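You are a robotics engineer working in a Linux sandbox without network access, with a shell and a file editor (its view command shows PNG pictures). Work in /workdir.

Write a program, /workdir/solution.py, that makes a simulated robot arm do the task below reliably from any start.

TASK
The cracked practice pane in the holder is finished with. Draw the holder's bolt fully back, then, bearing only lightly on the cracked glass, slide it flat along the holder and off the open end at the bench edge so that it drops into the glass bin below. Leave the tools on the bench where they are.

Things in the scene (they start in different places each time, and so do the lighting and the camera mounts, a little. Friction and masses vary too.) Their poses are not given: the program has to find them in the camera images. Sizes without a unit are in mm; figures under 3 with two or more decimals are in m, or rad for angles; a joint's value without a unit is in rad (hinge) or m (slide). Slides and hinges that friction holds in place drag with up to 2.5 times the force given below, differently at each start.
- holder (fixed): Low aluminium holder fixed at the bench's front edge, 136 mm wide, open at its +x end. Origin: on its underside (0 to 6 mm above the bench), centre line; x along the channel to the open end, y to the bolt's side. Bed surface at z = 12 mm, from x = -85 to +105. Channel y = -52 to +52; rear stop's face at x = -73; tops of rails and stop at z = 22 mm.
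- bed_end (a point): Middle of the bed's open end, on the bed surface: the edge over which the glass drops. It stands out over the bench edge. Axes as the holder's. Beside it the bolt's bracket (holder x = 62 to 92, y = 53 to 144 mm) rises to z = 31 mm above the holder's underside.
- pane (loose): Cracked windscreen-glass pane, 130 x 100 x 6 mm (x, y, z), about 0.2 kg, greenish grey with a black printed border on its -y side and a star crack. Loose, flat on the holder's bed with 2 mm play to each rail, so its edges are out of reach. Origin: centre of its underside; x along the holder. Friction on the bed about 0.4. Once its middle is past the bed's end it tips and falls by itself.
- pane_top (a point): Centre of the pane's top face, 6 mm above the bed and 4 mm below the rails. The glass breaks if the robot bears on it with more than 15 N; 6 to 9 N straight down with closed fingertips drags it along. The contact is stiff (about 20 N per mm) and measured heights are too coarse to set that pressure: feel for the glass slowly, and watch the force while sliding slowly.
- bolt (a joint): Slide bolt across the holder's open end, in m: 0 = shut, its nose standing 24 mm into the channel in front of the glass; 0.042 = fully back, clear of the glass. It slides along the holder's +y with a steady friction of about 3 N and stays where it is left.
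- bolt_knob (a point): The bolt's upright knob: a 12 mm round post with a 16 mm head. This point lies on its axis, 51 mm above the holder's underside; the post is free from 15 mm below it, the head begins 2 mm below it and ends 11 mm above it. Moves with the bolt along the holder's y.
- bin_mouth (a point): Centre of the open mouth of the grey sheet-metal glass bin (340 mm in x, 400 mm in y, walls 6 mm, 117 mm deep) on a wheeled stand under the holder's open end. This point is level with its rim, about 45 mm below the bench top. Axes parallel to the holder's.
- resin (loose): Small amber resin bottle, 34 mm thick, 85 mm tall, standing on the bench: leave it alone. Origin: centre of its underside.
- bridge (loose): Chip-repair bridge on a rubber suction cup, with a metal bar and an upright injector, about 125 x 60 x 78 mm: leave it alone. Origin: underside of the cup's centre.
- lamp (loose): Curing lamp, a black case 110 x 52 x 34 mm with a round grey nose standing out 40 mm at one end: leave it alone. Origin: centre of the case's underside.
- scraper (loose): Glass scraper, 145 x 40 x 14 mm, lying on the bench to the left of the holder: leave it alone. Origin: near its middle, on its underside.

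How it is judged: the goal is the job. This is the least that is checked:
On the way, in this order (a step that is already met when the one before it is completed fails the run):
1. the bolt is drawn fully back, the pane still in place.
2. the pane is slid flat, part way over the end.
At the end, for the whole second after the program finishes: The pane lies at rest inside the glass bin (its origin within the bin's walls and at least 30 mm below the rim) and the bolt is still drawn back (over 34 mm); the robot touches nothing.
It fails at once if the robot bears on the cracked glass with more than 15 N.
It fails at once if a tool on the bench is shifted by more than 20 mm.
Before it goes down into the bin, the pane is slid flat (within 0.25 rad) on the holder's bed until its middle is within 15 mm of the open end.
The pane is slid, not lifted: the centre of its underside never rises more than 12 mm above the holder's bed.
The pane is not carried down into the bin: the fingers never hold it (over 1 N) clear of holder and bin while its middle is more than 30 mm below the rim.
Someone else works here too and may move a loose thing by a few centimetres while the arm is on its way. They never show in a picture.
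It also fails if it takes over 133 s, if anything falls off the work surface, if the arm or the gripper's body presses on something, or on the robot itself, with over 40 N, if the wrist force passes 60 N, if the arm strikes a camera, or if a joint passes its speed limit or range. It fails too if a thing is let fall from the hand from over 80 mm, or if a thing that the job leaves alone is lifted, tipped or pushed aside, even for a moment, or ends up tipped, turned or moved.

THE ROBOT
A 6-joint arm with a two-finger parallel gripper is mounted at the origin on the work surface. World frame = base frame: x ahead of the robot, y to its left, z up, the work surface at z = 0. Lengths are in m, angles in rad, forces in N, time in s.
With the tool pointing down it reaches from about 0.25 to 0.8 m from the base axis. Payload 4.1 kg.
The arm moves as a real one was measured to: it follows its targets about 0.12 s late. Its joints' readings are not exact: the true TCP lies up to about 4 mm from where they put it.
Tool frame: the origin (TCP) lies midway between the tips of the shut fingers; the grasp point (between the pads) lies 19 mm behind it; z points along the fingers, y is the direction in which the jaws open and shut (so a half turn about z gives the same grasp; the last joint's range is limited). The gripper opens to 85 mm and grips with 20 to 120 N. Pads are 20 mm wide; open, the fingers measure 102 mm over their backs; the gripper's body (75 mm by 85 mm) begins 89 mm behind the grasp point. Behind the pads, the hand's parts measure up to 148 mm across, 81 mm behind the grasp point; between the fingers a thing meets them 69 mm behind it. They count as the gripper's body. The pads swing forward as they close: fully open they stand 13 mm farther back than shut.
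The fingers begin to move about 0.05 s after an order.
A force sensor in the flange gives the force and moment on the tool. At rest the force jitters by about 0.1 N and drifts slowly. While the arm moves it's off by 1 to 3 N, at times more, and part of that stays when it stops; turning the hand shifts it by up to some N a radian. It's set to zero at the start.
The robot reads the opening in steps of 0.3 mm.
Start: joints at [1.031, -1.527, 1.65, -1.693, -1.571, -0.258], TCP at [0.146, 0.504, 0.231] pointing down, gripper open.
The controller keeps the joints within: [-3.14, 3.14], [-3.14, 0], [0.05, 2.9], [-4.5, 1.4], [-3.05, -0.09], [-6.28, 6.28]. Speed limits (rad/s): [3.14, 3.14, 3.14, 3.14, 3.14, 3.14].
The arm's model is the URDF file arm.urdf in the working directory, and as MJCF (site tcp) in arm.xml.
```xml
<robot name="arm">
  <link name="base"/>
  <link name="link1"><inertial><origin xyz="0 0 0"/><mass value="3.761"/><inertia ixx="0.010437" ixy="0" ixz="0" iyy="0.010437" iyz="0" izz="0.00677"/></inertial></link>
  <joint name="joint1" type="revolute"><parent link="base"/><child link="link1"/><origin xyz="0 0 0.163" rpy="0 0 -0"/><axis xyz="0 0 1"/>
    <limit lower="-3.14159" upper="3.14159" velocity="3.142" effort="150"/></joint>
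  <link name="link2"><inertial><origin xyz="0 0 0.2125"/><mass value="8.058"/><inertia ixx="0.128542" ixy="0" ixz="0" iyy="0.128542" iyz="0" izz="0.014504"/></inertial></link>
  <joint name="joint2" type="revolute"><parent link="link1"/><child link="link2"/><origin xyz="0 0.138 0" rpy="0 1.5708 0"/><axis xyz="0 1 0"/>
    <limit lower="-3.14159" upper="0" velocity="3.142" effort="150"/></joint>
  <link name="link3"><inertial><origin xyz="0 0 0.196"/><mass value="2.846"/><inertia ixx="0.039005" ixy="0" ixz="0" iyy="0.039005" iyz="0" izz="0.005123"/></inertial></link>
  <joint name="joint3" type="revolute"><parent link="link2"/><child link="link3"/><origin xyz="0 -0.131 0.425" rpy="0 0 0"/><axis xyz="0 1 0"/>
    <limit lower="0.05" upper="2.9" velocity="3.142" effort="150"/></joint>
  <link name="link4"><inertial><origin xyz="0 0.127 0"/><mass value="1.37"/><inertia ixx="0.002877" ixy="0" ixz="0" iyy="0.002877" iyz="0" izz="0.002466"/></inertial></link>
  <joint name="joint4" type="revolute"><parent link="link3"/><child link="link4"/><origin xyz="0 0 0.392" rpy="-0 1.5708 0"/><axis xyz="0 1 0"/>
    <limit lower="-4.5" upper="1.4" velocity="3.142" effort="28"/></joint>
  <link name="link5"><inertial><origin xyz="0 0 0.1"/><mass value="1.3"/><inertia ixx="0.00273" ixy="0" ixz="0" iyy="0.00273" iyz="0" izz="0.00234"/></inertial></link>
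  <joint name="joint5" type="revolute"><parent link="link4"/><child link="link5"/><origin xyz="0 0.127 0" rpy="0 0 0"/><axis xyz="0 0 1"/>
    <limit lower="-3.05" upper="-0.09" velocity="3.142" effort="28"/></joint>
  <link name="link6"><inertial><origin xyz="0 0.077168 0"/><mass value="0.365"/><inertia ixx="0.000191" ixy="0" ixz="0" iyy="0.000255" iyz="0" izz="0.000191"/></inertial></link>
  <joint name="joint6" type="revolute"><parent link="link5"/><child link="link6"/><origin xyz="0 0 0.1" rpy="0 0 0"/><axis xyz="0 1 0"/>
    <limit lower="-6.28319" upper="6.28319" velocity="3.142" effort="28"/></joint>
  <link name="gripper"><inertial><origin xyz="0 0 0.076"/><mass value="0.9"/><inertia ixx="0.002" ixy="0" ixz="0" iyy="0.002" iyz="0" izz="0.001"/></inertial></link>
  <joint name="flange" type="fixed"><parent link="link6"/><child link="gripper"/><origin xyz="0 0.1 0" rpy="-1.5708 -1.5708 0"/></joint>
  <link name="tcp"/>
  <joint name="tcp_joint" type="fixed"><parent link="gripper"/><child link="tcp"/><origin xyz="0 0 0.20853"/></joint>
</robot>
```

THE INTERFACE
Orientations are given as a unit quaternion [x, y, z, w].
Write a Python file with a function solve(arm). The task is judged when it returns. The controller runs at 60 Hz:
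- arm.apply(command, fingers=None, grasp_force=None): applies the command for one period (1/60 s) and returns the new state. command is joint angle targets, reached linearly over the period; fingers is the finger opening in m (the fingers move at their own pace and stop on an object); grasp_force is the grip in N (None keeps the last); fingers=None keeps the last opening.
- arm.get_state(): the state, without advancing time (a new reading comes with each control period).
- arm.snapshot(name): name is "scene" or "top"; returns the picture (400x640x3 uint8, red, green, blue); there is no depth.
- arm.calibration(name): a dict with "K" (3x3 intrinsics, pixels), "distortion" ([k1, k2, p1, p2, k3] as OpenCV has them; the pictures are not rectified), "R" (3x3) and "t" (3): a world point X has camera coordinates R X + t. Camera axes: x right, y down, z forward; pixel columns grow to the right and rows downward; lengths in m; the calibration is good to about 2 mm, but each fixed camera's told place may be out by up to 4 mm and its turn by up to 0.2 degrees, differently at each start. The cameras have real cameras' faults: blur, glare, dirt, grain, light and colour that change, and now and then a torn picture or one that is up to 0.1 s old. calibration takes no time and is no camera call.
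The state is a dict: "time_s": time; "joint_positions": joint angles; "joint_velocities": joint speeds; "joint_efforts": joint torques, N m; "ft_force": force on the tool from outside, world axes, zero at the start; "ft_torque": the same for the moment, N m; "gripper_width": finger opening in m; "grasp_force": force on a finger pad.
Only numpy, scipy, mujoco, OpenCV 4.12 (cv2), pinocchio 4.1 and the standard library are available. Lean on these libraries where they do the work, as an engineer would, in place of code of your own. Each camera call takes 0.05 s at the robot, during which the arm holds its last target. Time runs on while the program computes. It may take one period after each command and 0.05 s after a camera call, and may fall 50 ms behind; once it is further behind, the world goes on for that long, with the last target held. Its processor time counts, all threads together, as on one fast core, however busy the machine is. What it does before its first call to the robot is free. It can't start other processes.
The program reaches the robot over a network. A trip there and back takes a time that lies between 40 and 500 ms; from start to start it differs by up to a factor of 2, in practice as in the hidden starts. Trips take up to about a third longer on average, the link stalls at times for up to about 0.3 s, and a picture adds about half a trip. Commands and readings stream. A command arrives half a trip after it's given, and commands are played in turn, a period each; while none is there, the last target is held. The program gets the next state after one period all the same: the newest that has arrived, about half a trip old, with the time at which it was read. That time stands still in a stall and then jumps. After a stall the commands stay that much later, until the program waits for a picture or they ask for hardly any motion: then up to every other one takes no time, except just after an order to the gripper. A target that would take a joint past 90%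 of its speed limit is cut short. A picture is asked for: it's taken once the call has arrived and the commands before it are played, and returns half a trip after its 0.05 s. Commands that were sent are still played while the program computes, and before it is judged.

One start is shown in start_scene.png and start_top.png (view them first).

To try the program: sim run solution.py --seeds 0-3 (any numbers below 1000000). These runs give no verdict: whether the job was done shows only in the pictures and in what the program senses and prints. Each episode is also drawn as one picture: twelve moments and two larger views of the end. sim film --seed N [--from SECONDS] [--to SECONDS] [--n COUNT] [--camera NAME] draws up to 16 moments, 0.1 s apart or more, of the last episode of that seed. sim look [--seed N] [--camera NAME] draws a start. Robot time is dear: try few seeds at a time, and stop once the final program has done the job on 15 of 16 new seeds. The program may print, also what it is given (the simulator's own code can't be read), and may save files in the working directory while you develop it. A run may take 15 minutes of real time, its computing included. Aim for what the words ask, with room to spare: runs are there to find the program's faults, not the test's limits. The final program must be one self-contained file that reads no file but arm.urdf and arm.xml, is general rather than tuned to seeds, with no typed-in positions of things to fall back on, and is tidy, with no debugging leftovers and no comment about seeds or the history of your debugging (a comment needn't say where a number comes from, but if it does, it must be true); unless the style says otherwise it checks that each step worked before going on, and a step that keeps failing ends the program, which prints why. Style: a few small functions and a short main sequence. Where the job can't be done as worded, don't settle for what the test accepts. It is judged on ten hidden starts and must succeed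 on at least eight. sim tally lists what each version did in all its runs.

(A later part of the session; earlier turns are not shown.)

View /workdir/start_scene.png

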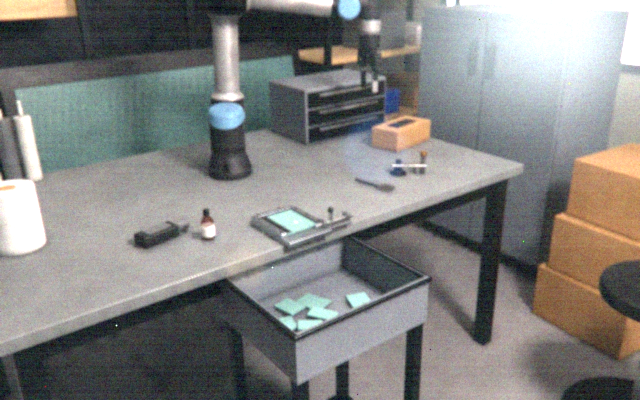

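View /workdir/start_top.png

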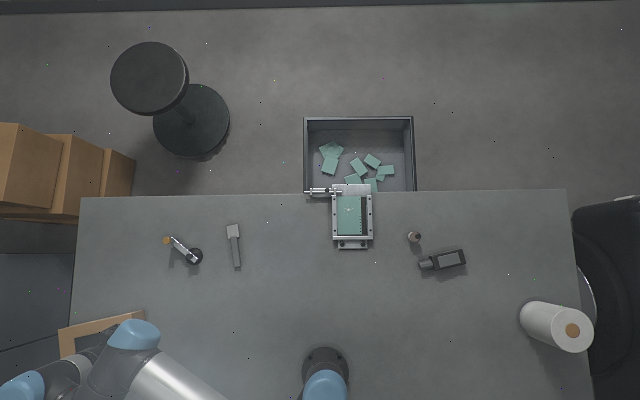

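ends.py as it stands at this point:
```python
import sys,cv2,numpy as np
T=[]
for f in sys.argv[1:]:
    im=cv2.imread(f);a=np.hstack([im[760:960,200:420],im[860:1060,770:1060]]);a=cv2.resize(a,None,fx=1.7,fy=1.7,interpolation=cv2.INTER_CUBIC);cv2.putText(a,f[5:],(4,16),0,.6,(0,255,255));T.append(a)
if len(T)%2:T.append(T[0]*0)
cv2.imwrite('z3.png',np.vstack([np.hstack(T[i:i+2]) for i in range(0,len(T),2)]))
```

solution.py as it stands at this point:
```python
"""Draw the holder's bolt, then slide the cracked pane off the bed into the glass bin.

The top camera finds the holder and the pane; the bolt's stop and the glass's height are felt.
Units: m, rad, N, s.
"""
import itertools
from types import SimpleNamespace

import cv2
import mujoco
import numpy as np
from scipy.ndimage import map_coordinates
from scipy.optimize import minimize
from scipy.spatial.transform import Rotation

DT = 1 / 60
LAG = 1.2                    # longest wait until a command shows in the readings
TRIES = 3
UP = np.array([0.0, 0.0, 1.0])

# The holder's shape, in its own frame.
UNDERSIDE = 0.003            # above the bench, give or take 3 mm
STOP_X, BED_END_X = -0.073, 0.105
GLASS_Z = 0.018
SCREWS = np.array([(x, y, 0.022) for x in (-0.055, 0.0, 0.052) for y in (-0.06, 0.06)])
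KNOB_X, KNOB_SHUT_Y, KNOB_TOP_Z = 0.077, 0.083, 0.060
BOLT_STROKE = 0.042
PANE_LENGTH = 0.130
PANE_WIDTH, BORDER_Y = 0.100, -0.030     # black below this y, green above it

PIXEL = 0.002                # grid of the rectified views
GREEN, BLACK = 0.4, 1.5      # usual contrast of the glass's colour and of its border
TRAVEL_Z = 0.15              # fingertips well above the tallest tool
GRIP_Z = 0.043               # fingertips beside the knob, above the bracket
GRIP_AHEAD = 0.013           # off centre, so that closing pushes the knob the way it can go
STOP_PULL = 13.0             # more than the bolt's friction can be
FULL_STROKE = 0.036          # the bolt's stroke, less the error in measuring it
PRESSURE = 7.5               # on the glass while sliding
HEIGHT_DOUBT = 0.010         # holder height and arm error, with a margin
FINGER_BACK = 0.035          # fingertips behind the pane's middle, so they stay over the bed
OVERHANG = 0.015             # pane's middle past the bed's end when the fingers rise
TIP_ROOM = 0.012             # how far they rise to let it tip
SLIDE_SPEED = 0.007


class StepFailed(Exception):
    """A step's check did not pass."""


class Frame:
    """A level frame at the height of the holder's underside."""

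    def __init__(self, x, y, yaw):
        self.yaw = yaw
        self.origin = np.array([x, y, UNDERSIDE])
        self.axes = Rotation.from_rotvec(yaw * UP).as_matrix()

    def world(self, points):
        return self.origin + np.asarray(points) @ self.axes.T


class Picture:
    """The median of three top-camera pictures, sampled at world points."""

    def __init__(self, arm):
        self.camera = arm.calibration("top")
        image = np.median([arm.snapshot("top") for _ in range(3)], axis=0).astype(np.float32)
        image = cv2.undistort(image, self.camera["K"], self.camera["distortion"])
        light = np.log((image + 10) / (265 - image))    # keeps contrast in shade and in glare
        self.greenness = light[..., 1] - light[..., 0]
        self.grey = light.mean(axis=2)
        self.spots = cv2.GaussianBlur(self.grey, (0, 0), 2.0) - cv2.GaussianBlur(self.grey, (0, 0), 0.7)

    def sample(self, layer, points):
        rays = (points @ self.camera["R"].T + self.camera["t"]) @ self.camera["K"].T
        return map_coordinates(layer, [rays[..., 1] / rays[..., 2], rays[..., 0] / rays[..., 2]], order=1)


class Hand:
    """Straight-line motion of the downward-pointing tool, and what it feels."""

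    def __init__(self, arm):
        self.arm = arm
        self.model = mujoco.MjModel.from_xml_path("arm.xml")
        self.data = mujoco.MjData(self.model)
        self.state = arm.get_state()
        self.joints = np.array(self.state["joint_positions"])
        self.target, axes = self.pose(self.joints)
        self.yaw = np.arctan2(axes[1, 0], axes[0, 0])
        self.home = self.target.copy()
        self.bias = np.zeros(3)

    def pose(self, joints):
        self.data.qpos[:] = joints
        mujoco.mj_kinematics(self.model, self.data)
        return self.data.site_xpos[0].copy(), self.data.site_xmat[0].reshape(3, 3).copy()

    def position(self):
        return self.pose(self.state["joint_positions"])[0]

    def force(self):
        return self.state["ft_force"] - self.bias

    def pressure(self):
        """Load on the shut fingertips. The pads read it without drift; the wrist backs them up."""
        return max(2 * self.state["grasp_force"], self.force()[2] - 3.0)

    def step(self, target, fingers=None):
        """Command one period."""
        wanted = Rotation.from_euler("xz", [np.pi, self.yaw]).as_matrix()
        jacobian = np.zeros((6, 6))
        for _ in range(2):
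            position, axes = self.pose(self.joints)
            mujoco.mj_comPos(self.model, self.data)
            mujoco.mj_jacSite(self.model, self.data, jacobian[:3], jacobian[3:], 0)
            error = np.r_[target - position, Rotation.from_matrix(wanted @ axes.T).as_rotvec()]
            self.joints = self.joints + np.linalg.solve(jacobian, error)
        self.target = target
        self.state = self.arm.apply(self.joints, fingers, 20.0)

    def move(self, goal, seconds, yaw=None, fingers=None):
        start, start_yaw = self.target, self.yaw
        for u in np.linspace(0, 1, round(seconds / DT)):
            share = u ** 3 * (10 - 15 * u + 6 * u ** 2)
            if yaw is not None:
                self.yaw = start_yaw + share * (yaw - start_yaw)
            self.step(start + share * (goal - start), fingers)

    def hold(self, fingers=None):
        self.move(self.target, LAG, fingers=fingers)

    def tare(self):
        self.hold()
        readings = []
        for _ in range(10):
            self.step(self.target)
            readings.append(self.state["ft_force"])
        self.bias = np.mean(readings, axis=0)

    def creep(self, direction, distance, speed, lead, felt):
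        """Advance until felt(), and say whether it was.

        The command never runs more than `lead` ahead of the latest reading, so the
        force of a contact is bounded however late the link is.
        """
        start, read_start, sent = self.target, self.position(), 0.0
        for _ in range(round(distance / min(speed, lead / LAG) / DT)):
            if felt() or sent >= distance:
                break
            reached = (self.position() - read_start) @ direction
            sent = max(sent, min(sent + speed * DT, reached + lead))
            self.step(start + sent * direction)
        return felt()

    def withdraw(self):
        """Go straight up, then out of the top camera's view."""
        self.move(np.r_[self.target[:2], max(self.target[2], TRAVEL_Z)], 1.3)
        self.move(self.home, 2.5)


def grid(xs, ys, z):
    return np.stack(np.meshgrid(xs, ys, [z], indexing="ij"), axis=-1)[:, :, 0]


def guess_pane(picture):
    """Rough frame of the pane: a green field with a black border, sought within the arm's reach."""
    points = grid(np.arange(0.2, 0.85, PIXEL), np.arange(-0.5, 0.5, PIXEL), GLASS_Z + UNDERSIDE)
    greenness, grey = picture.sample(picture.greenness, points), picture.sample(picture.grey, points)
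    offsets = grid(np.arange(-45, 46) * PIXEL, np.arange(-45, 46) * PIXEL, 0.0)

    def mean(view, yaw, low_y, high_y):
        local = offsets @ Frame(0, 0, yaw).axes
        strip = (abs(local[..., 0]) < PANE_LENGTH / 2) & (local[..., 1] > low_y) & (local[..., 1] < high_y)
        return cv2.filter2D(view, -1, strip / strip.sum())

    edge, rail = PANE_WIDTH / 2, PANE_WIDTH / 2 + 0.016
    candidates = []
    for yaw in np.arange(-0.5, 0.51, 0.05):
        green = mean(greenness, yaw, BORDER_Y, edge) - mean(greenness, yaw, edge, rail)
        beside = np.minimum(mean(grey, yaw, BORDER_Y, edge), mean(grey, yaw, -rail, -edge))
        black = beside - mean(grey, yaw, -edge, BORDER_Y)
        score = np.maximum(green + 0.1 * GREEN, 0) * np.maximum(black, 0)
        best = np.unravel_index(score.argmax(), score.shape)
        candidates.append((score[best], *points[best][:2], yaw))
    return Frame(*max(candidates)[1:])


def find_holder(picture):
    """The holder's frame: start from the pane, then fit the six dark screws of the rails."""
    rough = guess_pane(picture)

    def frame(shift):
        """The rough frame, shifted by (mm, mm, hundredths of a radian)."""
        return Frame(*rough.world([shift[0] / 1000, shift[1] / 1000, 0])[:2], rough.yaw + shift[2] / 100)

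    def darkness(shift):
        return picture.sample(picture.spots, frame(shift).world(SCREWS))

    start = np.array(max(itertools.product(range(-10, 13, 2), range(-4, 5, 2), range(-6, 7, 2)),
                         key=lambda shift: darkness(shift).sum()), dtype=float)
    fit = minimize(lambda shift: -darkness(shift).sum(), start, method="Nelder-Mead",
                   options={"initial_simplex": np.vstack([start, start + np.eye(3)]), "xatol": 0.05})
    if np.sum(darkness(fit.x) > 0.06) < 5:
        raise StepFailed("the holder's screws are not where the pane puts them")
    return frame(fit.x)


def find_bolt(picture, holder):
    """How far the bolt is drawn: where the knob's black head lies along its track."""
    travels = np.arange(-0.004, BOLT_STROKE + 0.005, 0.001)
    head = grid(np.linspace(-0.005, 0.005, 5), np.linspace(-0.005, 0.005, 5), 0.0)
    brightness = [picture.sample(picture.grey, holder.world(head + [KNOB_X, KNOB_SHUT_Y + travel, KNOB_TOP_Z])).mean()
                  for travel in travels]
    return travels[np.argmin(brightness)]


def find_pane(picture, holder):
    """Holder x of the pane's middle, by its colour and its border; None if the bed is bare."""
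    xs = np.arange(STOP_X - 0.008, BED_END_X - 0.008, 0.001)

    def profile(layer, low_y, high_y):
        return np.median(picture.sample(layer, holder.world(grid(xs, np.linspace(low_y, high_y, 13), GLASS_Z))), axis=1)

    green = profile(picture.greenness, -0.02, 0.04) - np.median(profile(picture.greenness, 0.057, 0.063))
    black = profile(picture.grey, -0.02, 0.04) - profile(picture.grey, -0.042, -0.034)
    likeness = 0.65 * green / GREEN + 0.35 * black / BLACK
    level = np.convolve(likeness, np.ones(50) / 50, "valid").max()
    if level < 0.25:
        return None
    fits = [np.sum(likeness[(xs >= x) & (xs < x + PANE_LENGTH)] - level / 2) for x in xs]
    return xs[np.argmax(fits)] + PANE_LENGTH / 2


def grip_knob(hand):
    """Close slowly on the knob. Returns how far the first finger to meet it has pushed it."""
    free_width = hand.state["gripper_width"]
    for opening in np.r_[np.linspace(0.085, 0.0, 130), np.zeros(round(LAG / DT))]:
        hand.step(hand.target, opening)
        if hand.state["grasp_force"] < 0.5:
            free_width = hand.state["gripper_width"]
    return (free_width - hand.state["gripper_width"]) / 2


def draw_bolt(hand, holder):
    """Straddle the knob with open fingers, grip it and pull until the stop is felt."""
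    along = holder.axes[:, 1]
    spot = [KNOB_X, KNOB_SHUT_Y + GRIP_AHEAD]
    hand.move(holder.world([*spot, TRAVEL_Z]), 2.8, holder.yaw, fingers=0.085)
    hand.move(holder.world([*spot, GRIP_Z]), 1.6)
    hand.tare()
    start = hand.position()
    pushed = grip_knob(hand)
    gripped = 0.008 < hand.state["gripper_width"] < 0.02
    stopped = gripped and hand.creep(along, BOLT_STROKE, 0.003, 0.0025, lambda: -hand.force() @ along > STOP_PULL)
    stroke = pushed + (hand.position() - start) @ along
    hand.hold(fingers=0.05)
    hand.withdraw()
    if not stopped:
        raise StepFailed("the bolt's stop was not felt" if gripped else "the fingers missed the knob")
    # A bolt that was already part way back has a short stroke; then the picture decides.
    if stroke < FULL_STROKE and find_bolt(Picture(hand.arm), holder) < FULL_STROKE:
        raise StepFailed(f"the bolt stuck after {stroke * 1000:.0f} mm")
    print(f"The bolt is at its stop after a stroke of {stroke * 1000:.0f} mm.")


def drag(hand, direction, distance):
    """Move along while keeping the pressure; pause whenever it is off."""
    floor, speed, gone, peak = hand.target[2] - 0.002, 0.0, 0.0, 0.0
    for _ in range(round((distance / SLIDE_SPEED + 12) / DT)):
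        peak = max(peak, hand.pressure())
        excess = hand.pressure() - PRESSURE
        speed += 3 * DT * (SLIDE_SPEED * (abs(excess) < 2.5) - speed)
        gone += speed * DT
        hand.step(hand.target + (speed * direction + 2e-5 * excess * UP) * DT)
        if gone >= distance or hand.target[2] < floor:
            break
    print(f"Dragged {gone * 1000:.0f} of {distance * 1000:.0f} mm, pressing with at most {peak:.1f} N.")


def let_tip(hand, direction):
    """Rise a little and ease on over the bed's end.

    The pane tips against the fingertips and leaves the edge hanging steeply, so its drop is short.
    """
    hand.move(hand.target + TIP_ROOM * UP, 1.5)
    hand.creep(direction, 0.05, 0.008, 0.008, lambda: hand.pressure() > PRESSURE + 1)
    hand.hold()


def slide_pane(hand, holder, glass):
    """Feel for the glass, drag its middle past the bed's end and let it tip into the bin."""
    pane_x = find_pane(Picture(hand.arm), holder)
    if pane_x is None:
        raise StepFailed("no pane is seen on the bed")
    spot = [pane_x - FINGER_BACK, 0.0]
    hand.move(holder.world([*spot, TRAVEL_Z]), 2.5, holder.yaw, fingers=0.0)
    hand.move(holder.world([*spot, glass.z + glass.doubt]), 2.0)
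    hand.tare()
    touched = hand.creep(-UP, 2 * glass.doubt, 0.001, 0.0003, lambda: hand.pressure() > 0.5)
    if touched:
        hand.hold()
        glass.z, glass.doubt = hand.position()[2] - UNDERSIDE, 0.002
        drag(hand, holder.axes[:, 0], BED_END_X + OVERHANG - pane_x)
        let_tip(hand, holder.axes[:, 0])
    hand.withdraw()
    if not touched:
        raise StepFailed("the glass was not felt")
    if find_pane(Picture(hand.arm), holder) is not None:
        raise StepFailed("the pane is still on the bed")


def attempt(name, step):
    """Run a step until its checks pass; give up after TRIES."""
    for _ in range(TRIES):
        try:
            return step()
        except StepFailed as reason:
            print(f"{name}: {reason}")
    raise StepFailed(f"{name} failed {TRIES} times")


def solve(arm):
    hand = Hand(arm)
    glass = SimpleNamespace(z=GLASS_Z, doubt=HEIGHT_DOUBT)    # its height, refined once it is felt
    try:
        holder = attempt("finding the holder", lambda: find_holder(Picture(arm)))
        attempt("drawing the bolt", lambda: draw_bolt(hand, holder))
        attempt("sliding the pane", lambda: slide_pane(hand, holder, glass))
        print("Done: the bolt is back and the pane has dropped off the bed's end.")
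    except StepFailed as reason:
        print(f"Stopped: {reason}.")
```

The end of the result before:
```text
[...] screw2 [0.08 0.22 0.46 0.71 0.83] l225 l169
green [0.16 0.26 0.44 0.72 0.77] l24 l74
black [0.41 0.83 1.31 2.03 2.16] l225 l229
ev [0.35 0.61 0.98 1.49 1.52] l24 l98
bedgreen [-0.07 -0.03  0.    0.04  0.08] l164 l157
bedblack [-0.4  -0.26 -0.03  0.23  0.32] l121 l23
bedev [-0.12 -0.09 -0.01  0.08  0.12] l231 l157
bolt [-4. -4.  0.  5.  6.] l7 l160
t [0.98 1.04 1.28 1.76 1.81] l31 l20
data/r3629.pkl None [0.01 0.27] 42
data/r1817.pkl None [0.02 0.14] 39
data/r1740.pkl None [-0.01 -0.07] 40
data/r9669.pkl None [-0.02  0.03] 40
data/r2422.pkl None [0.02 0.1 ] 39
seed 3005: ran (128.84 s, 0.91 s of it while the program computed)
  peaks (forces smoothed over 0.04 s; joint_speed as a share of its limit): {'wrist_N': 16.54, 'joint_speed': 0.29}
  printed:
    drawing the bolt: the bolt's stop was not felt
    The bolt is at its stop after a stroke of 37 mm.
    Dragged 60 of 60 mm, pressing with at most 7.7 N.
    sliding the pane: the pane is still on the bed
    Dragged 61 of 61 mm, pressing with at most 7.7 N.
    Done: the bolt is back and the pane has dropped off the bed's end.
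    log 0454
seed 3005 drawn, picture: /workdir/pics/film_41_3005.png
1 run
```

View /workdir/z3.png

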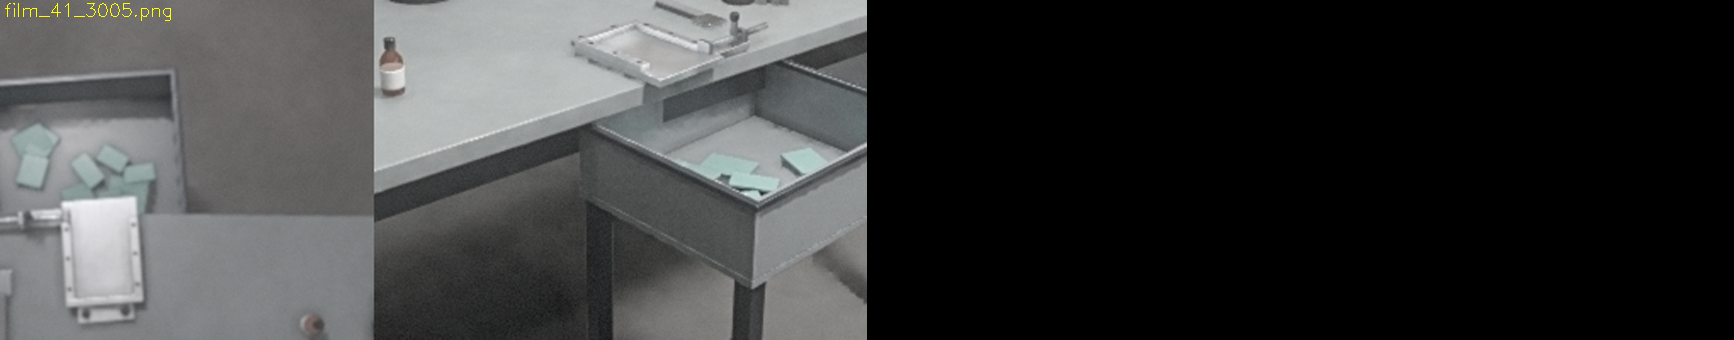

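```bash
cd /workdir; python - <<'E'
s=open('/workdir/solution.py').read()
a=s.index('def grip_knob');b=s.index('def draw_bolt')
s=s[:a]+'''def grip_knob(hand, direction):
    """Close slowly on the knob. Returns how far, along direction, the first finger to meet it has pushed it."""
    free_width, push = hand.state["gripper_width"], 0.0
    for opening in np.r_[np.linspace(0.085, 0.0, 130), np.zeros(round(LAG / DT))]:
        hand.step(hand.target, opening)
        if hand.state["grasp_force"] < 0.5:
            free_width = hand.state["gripper_width"]
        else:
            push -= hand.force() @ direction
    return np.sign(push) * (free_width - hand.state["gripper_width"]) / 2


'''+s[b:]
s=s.replace("grip_knob(hand)","grip_knob(hand, along)")
open('/workdir/solution.py','w').write(s)
E
sim run solution.py --seeds 4000-4003; sim run solution.py --seeds 4004-4007; sim tally | tail -2; python ends.py pics/film_*_400[0-7].png
```

View /workdir/z3.png

```text
seed 4000: ran (81.17 s, 0.49 s of it while the program computed)
  peaks (forces smoothed over 0.04 s; joint_speed as a share of its limit): {'wrist_N': 19.54, 'joint_speed': 0.29}
  printed:
    The bolt is at its stop after a stroke of 39 mm.
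    Dragged 126 of 126 mm, pressing with at most 7.9 N.
    Done: the bolt is back and the pane has dropped off the bed's end.
seed 4001: ran (81.54 s, 0.87 s of it while the program computed)
  peaks (forces smoothed over 0.04 s; joint_speed as a share of its limit): {'wrist_N': 21.24, 'joint_speed': 0.36}
  printed:
    The bolt is at its stop after a stroke of 39 mm.
    Dragged 126 of 126 mm, pressing with at most 7.9 N.
    Done: the bolt is back and the pane has dropped off the bed's end.
seed 4002: ran (88.57 s, 0.85 s of it while the program computed)
  peaks (forces smoothed over 0.04 s; joint_speed as a share of its limit): {'wrist_N': 23.22, 'joint_speed': 0.32}
  printed:
    The bolt is at its stop after a stroke of 40 mm.
    Dragged 126 of 126 mm, pressing with at most 7.9 N.
    Done: the bolt is back and the pane has dropped off the bed's end.
seed 4003: ran (82.18 s, 0.89 s of it while the program computed)
  peaks (forces smoothed over 0.04 s; joint_speed as a share of its limit): {'wrist_N': 21.21, 'joint_speed': 0.43}
  printed:
    The bolt is at its stop after a stroke of 43 mm.
    Dragged 123 of 123 mm, pressing with at most 7.9 N.
    Done: the bolt is back and the pane has dropped off the bed's end.
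seed 4000 drawn, picture: /workdir/pics/film_45_4000.png
seed 4001 drawn, picture: /workdir/pics/film_45_4001.png
seed 4002 drawn, picture: /workdir/pics/film_45_4002.png
seed 4003 drawn, picture: /workdir/pics/film_45_4003.png
4 run
seed 4004: ran (85.9 s, 0.89 s of it while the program computed)
  peaks (forces smoothed over 0.04 s; joint_speed as a share of its limit): {'wrist_N': 25.25, 'joint_speed': 0.33}
  printed:
    The bolt is at its stop after a stroke of 41 mm.
    Dragged 126 of 126 mm, pressing with at most 8.0 N.
    Done: the bolt is back and the pane has dropped off the bed's end.
seed 4005: ran (85.29 s, 0.47 s of it while the program computed)
  peaks (forces smoothed over 0.04 s; joint_speed as a share of its limit): {'wrist_N': 19.77, 'joint_speed': 0.41}
  printed:
    The bolt is at its stop after a stroke of 39 mm.
    Dragged 122 of 122 mm, pressing with at most 7.9 N.
    Done: the bolt is back and the pane has dropped off the bed's end.
seed 4006: ran (83.6 s, 0.84 s of it while the program computed)
  peaks (forces smoothed over 0.04 s; joint_speed as a share of its limit): {'wrist_N': 24.81, 'joint_speed': 0.33}
  printed:
    The bolt is at its stop after a stroke of 42 mm.
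    Dragged 122 of 122 mm, pressing with at most 7.9 N.
    Done: the bolt is back and the pane has dropped off the bed's end.
seed 4007: ran (88.59 s, 0.83 s of it while the program computed)
  peaks (forces smoothed over 0.04 s; joint_speed as a share of its limit): {'wrist_N': 23.75, 'joint_speed': 0.36}
  printed:
    The bolt is at its stop after a stroke of 38 mm.
    Dragged 122 of 122 mm, pressing with at most 7.9 N.
    Done: the bolt is back and the pane has dropped off the bed's end.
seed 4004 drawn, picture: /workdir/pics/film_49_4004.png
seed 4005 drawn, picture: /workdir/pics/film_49_4005.png
seed 4006 drawn, picture: /workdir/pics/film_49_4006.png
seed 4007 drawn, picture: /workdir/pics/film_49_4007.png
4 run
version 7, dev.py: 1 runs, on seeds 3005; peak wrist force 16 N, highest fall 37 mm, largest shift of a thing to be left alone 0 mm
version 8, solution.py as it stands: 8 runs, on seeds 4000-4007; peak wrist force 25 N, highest fall 51 mm, largest shift of a thing to be left alone 0 mm
```

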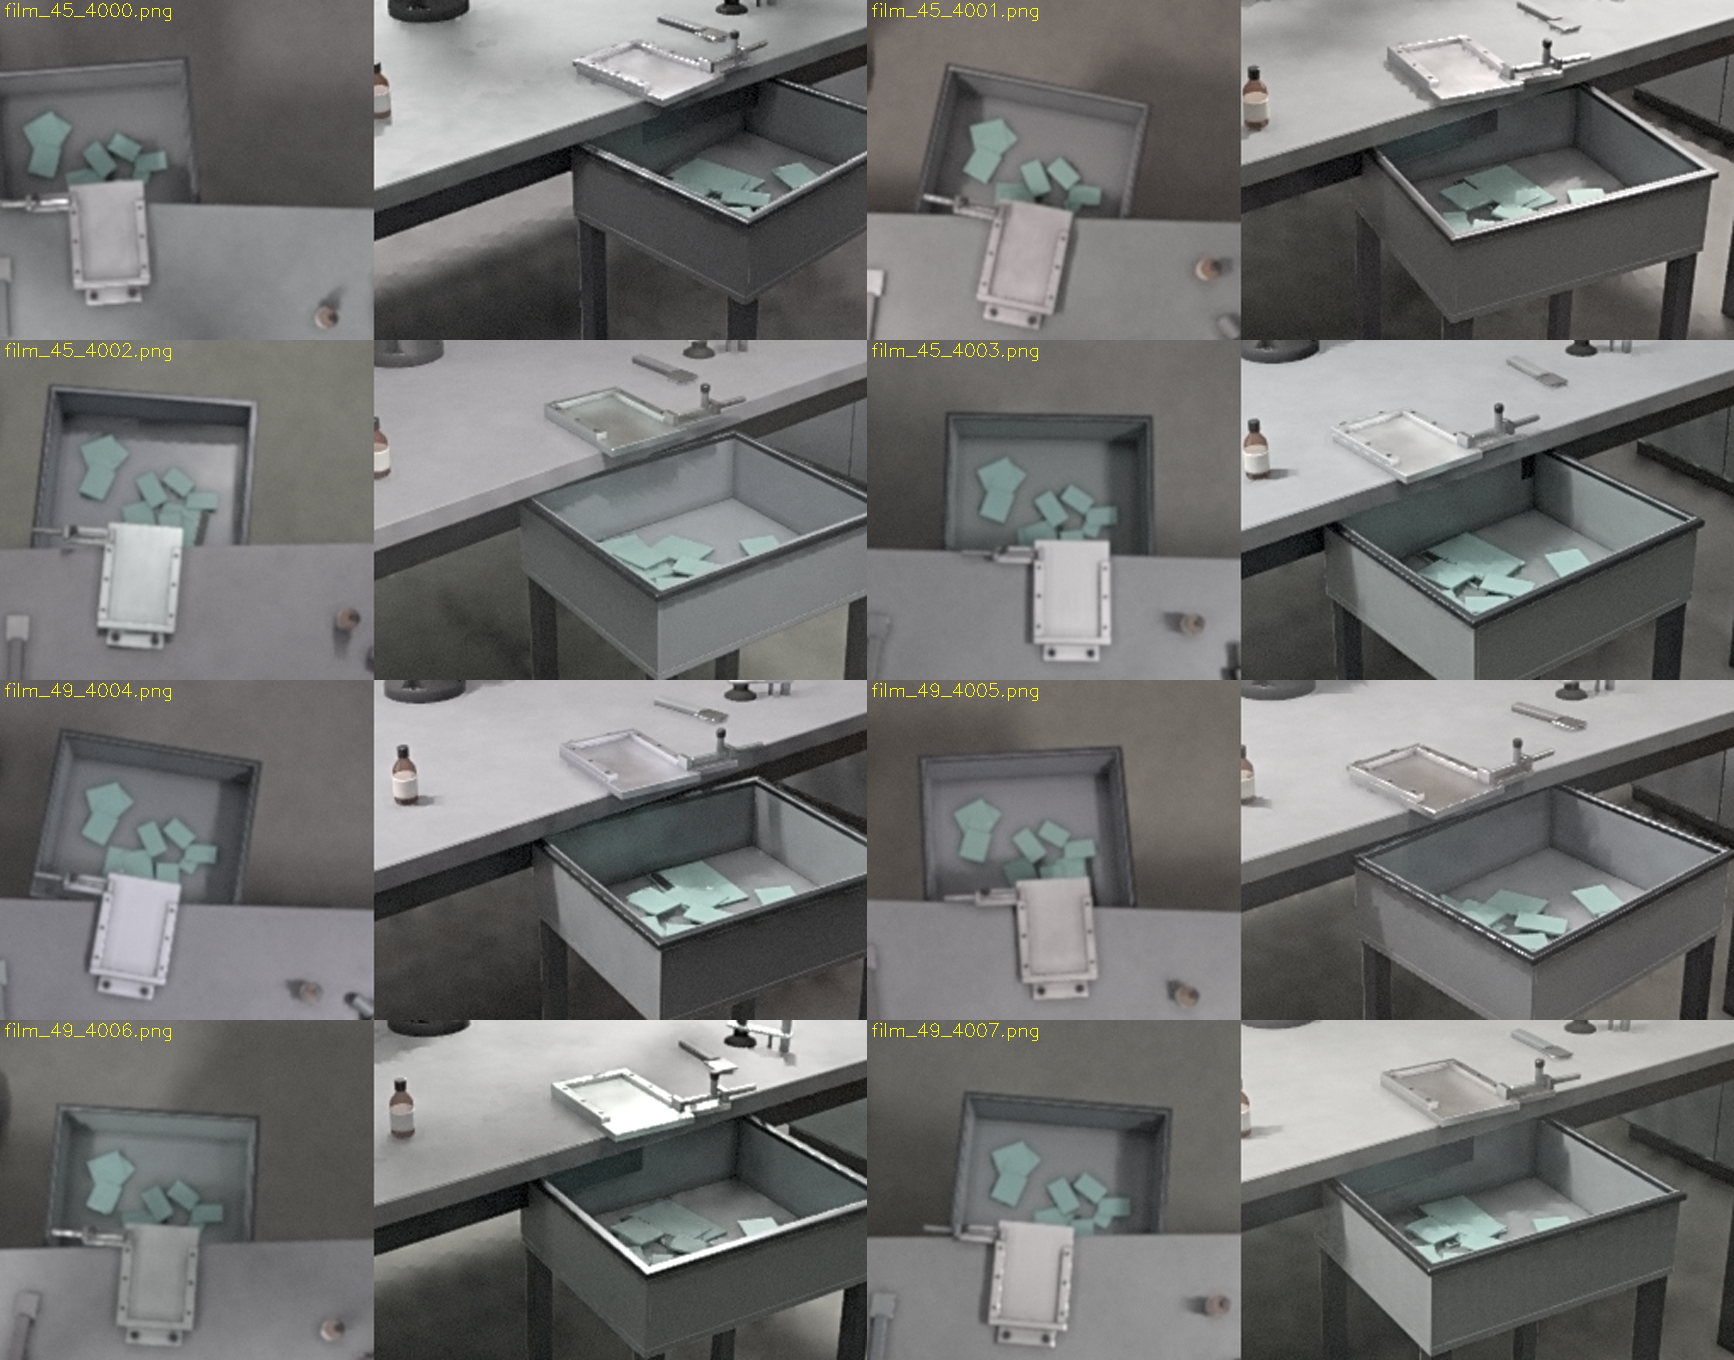

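```bash
cd /workdir; sim film --seed 4005 --from 73 --to 78.5 --n 16 --camera scene; python - <<'E'
import cv2,glob,numpy as np
im=cv2.imread(glob.glob('pics/part_*4005*')[0]);T=[cv2.resize(im[r*225+90:r*225+200,c*300+90:c*300+240],None,fx=3,fy=3,interpolation=cv2.INTER_CUBIC) for r in range(4) for c in range(4)]
cv2.imwrite('z2.png',np.vstack([np.hstack(T[i:i+4]) for i in range(0,16,4)]))
E
sim run solution.py --seeds 4008-4011; sim run solution.py --seeds 4012-4015; sim tally; python ends.py pics/film_*_400[89].png pics/film_*_401[0-5].png
```

View /workdir/z2.png

View /workdir/z3.png

```text
picture: /workdir/pics/part_1_4005.png
seed 4008: ran (81.44 s, 0.89 s of it while the program computed)
  peaks (forces smoothed over 0.04 s; joint_speed as a share of its limit): {'wrist_N': 19.53, 'joint_speed': 0.35}
  printed:
    The bolt is at its stop after a stroke of 42 mm.
    Dragged 123 of 123 mm, pressing with at most 7.9 N.
    Done: the bolt is back and the pane has dropped off the bed's end.
seed 4009: ran (84.6 s, 0.86 s of it while the program computed)
  peaks (forces smoothed over 0.04 s; joint_speed as a share of its limit): {'wrist_N': 17.91, 'joint_speed': 0.39}
  printed:
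    The bolt is at its stop after a stroke of 40 mm.
    Dragged 124 of 124 mm, pressing with at most 7.9 N.
    Done: the bolt is back and the pane has dropped off the bed's end.
seed 4010: ran (78.16 s, 0.85 s of it while the program computed)
  peaks (forces smoothed over 0.04 s; joint_speed as a share of its limit): {'wrist_N': 17.91, 'joint_speed': 0.43}
  printed:
    The bolt is at its stop after a stroke of 40 mm.
    Dragged 127 of 127 mm, pressing with at most 7.9 N.
    Done: the bolt is back and the pane has dropped off the bed's end.
seed 4011: ran (79.33 s, 0.85 s of it while the program computed)
  peaks (forces smoothed over 0.04 s; joint_speed as a share of its limit): {'wrist_N': 20.45, 'joint_speed': 0.31}
  printed:
    The bolt is at its stop after a stroke of 43 mm.
    Dragged 125 of 125 mm, pressing with at most 7.9 N.
    Done: the bolt is back and the pane has dropped off the bed's end.
seed 4008 drawn, picture: /workdir/pics/film_53_4008.png
seed 4009 drawn, picture: /workdir/pics/film_53_4009.png
seed 4010 drawn, picture: /workdir/pics/film_53_4010.png
seed 4011 drawn, picture: /workdir/pics/film_53_4011.png
4 run
seed 4012: ran (77.18 s, 0.86 s of it while the program computed)
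  peaks (forces smoothed over 0.04 s; joint_speed as a share of its limit): {'wrist_N': 19.53, 'joint_speed': 0.39}
  printed:
    The bolt is at its stop after a stroke of 40 mm.
    Dragged 122 of 122 mm, pressing with at most 7.9 N.
    Done: the bolt is back and the pane has dropped off the bed's end.
seed 4013: ran (86.09 s, 0.89 s of it while the program computed)
  peaks (forces smoothed over 0.04 s; joint_speed as a share of its limit): {'wrist_N': 20.31, 'joint_speed': 0.42}
  printed:
    The bolt is at its stop after a stroke of 42 mm.
    Dragged 121 of 121 mm, pressing with at most 8.0 N.
    Done: the bolt is back and the pane has dropped off the bed's end.
seed 4014: ran (80.25 s, 0.88 s of it while the program computed)
  peaks (forces smoothed over 0.04 s; joint_speed as a share of its limit): {'wrist_N': 23.79, 'joint_speed': 0.31}
  printed:
    The bolt is at its stop after a stroke of 39 mm.
    Dragged 123 of 123 mm, pressing with at most 7.9 N.
    Done: the bolt is back and the pane has dropped off the bed's end.
seed 4015: ran (94.07 s, 0.87 s of it while the program computed)
  peaks (forces smoothed over 0.04 s; joint_speed as a share of its limit): {'wrist_N': 22.36, 'joint_speed': 0.4}
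  printed:
    The bolt is at its stop after a stroke of 38 mm.
    Dragged 126 of 126 mm, pressing with at most 9.1 N.
    Done: the bolt is back and the pane has dropped off the bed's end.
seed 4012 drawn, picture: /workdir/pics/film_57_4012.png
seed 4013 drawn, picture: /workdir/pics/film_57_4013.png
seed 4014 drawn, picture: /workdir/pics/film_57_4014.png
seed 4015 drawn, picture: /workdir/pics/film_57_4015.png
4 run
version 1, grab.py: 8 runs, on seeds 0-5,3005,3007; peak wrist force 0 N, highest fall 0 mm, largest shift of a thing to be left alone 0 mm
version 2, dev.py: 1 runs, on seeds 0; peak wrist force 20 N, highest fall 60 mm, largest shift of a thing to be left alone 0 mm
version 3, dev.py: 4 runs, on seeds 1-4; peak wrist force 22 N, highest fall 78 mm, largest shift of a thing to be left alone 0 mm
version 4, solution.py: 16 runs, on seeds 2000-2015; peak wrist force 23 N, highest fall 79 mm, largest shift of a thing to be left alone 0 mm
version 5, dev.py: 3 runs, on seeds 1-3; peak wrist force 21 N, highest fall 37 mm, largest shift of a thing to be left alone 0 mm
version 6, solution.py: 8 runs, on seeds 3000-3007; peak wrist force 23 N, highest fall 52 mm, largest shift of a thing to be left alone 0 mm
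version 7, dev.py: 1 runs, on seeds 3005; peak wrist force 16 N, highest fall 37 mm, largest shift of a thing to be left alone 0 mm
version 8, solution.py as it stands: 16 runs, on seeds 4000-4015; peak wrist force 25 N, highest fall 51 mm, largest shift of a thing to be left alone 0 mm
```

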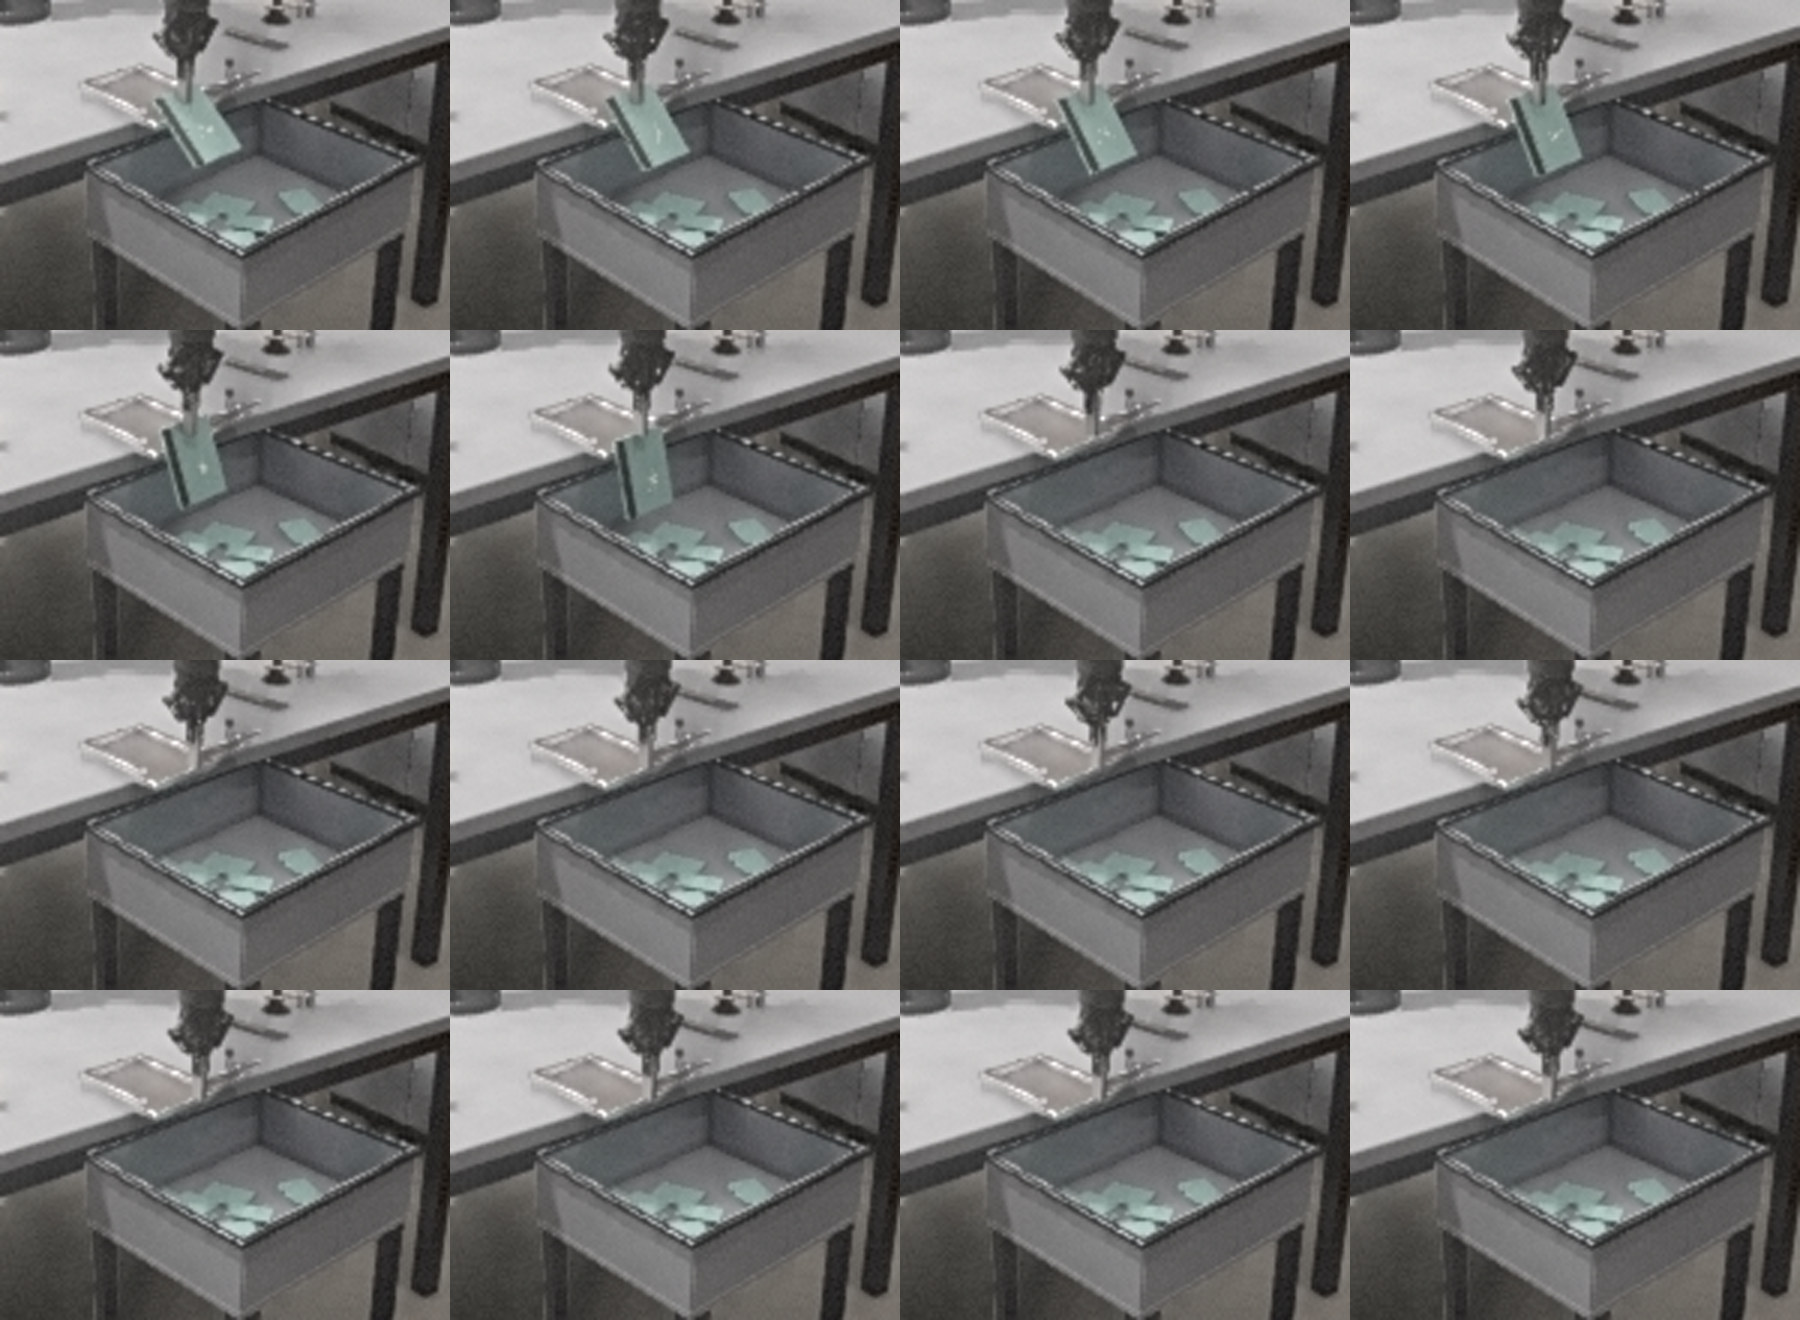

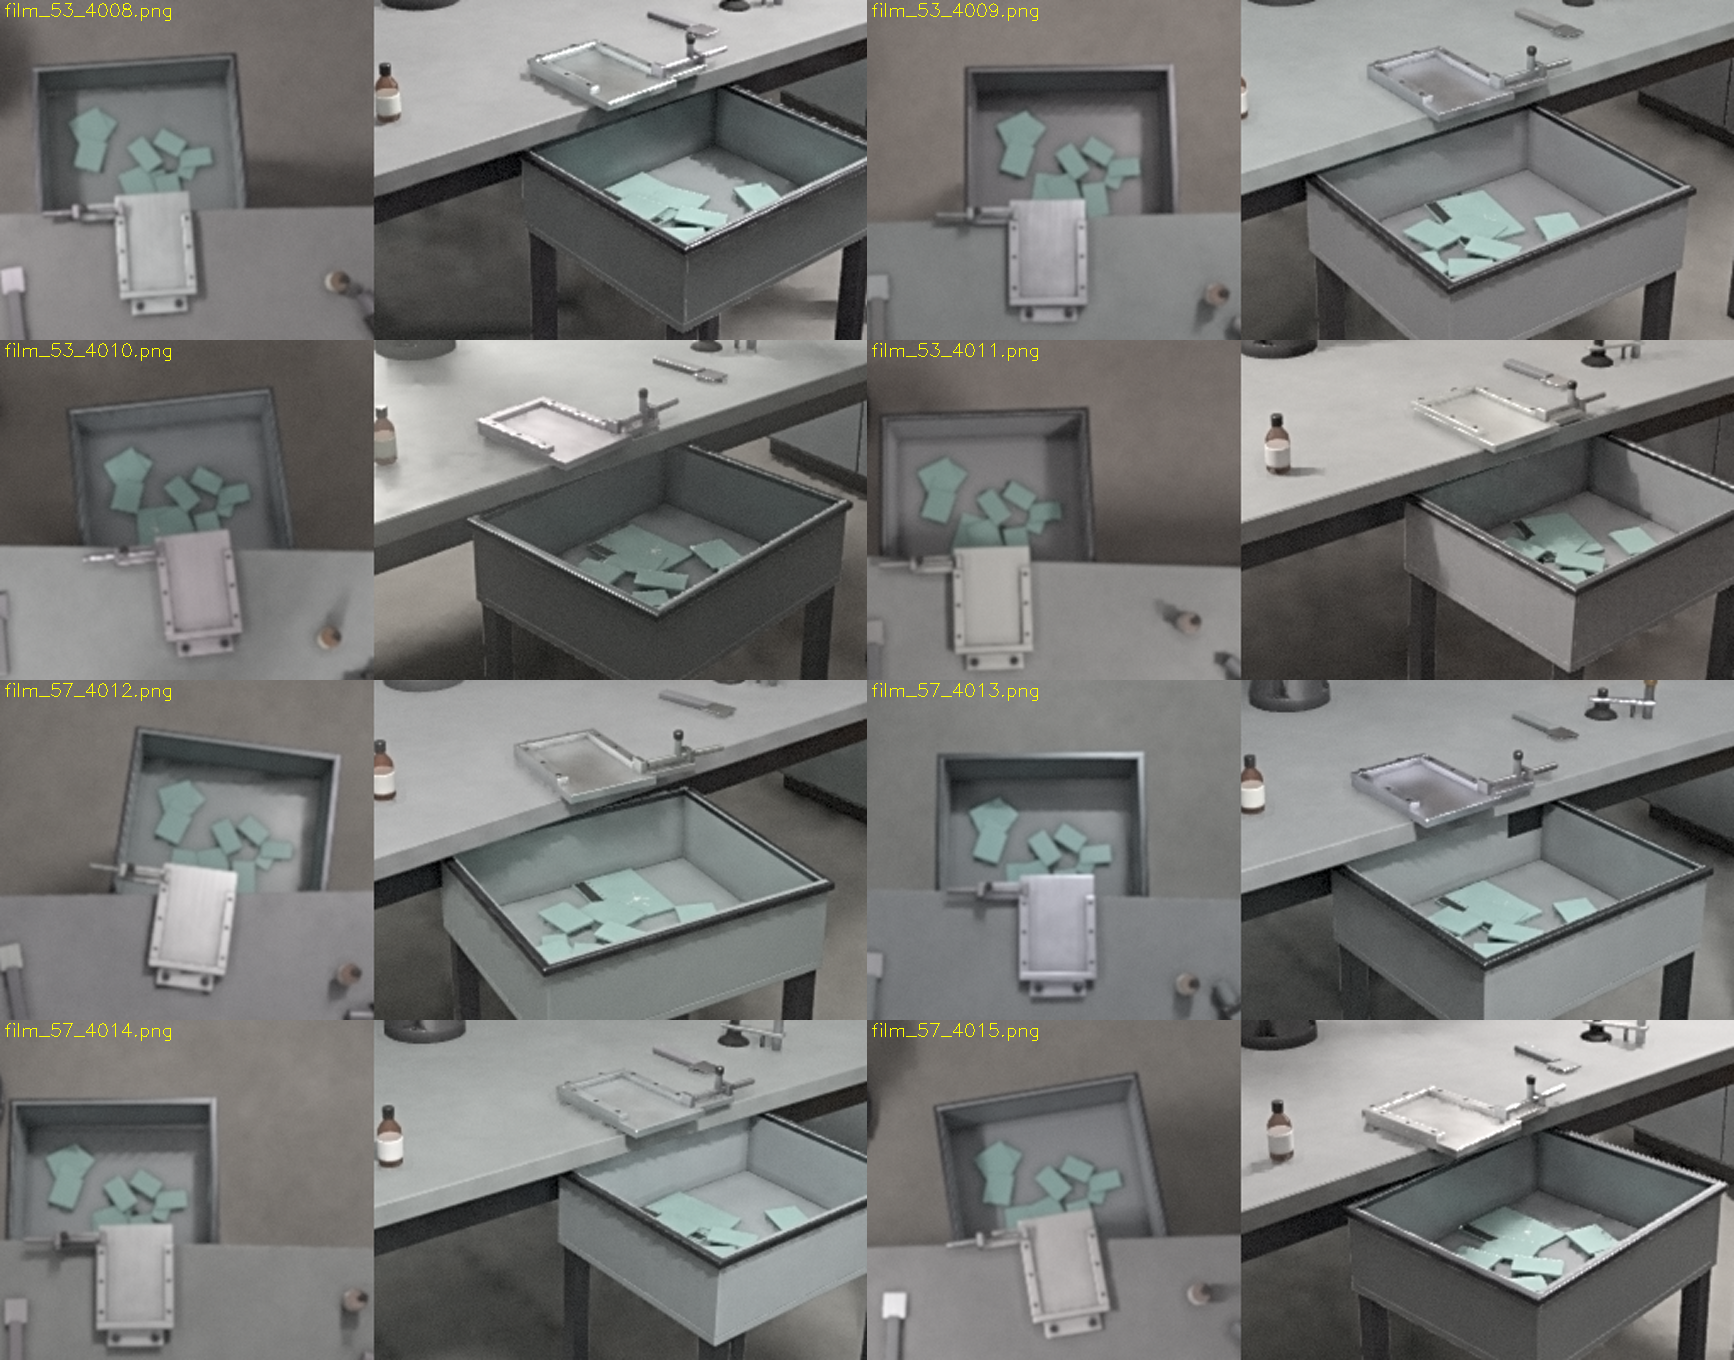

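```bash
cd /workdir; sim film --seed 4005 --from 74.8 --to 75.5 --n 8 --camera scene; cp $(ls -t pics/part_* | head -1) a.png; sim film --seed 4005 --from 0 --to 85.2 --n 2 --camera top; cp $(ls -t pics/part_* | head -1) b.png; python - <<'E'
import cv2,numpy as np
a=cv2.imread('a.png');b=cv2.imread('b.png');print(a.shape,b.shape)
E
```

View /workdir/a.png

View /workdir/b.png

```text
picture: /workdir/pics/part_2_4005.png
picture: /workdir/pics/part_3_4005.png
(900, 1200, 3) (450, 1200, 3)
```

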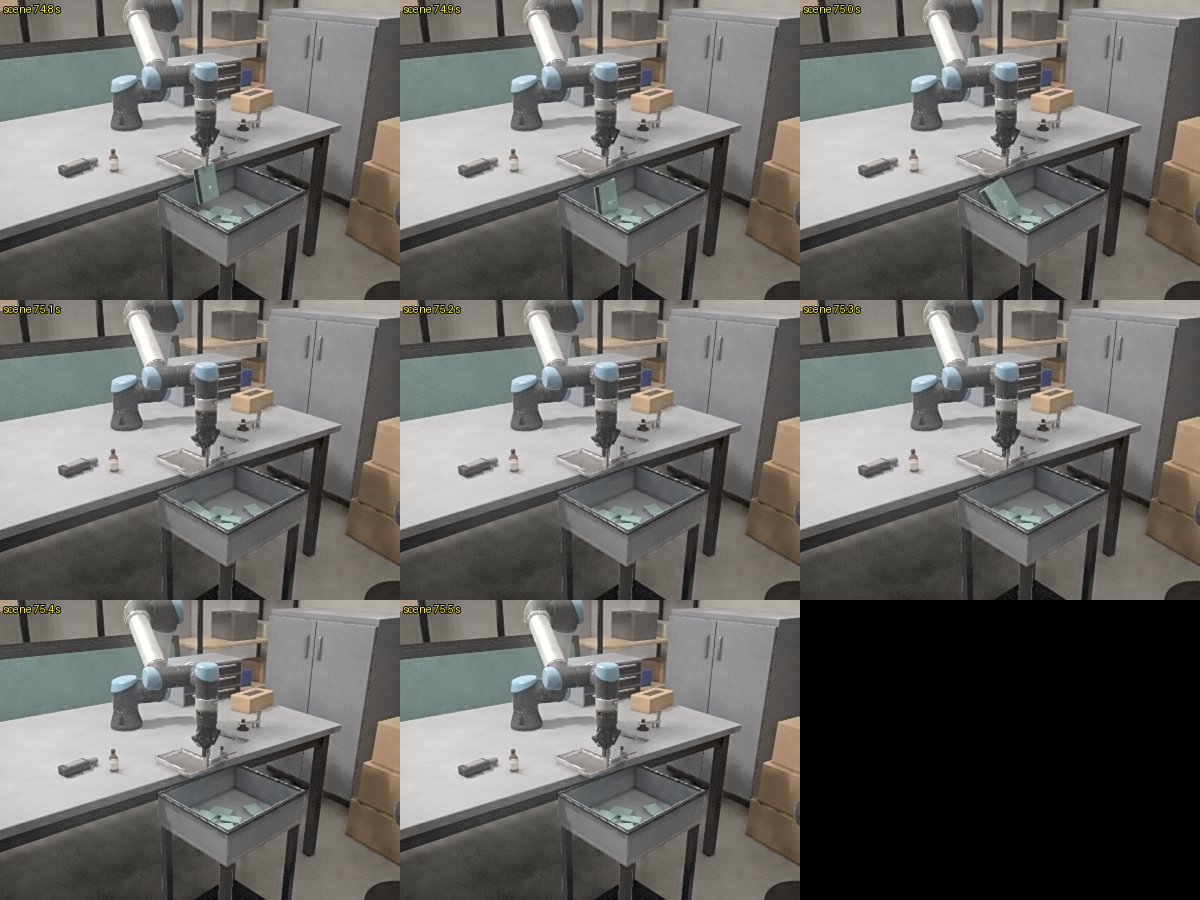

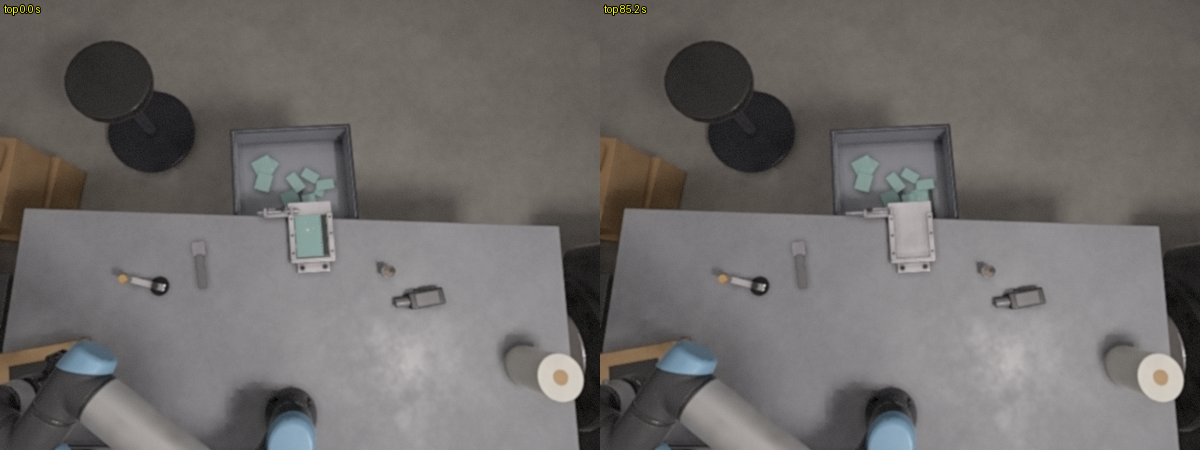

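```bash
cd /workdir; rm -rf a.png b.png z*.png an.py d2.py dev.py drop.py ends.py exp.py grab.py log_tail.py m.py pl.py tv.py v6.py viz.py data __pycache__; ls; sim tally | tail -1; grep -n "open(\|from_xml\|seed" solution.py
```

```text
arm.urdf
arm.xml
pics
solution.py
start_scene.png
start_top.png
version 8, solution.py as it stands: 16 runs, on seeds 4000-4015; peak wrist force 25 N, highest fall 51 mm, largest shift of a thing to be left alone 0 mm
84:        self.model = mujoco.MjModel.from_xml_path("arm.xml")
```

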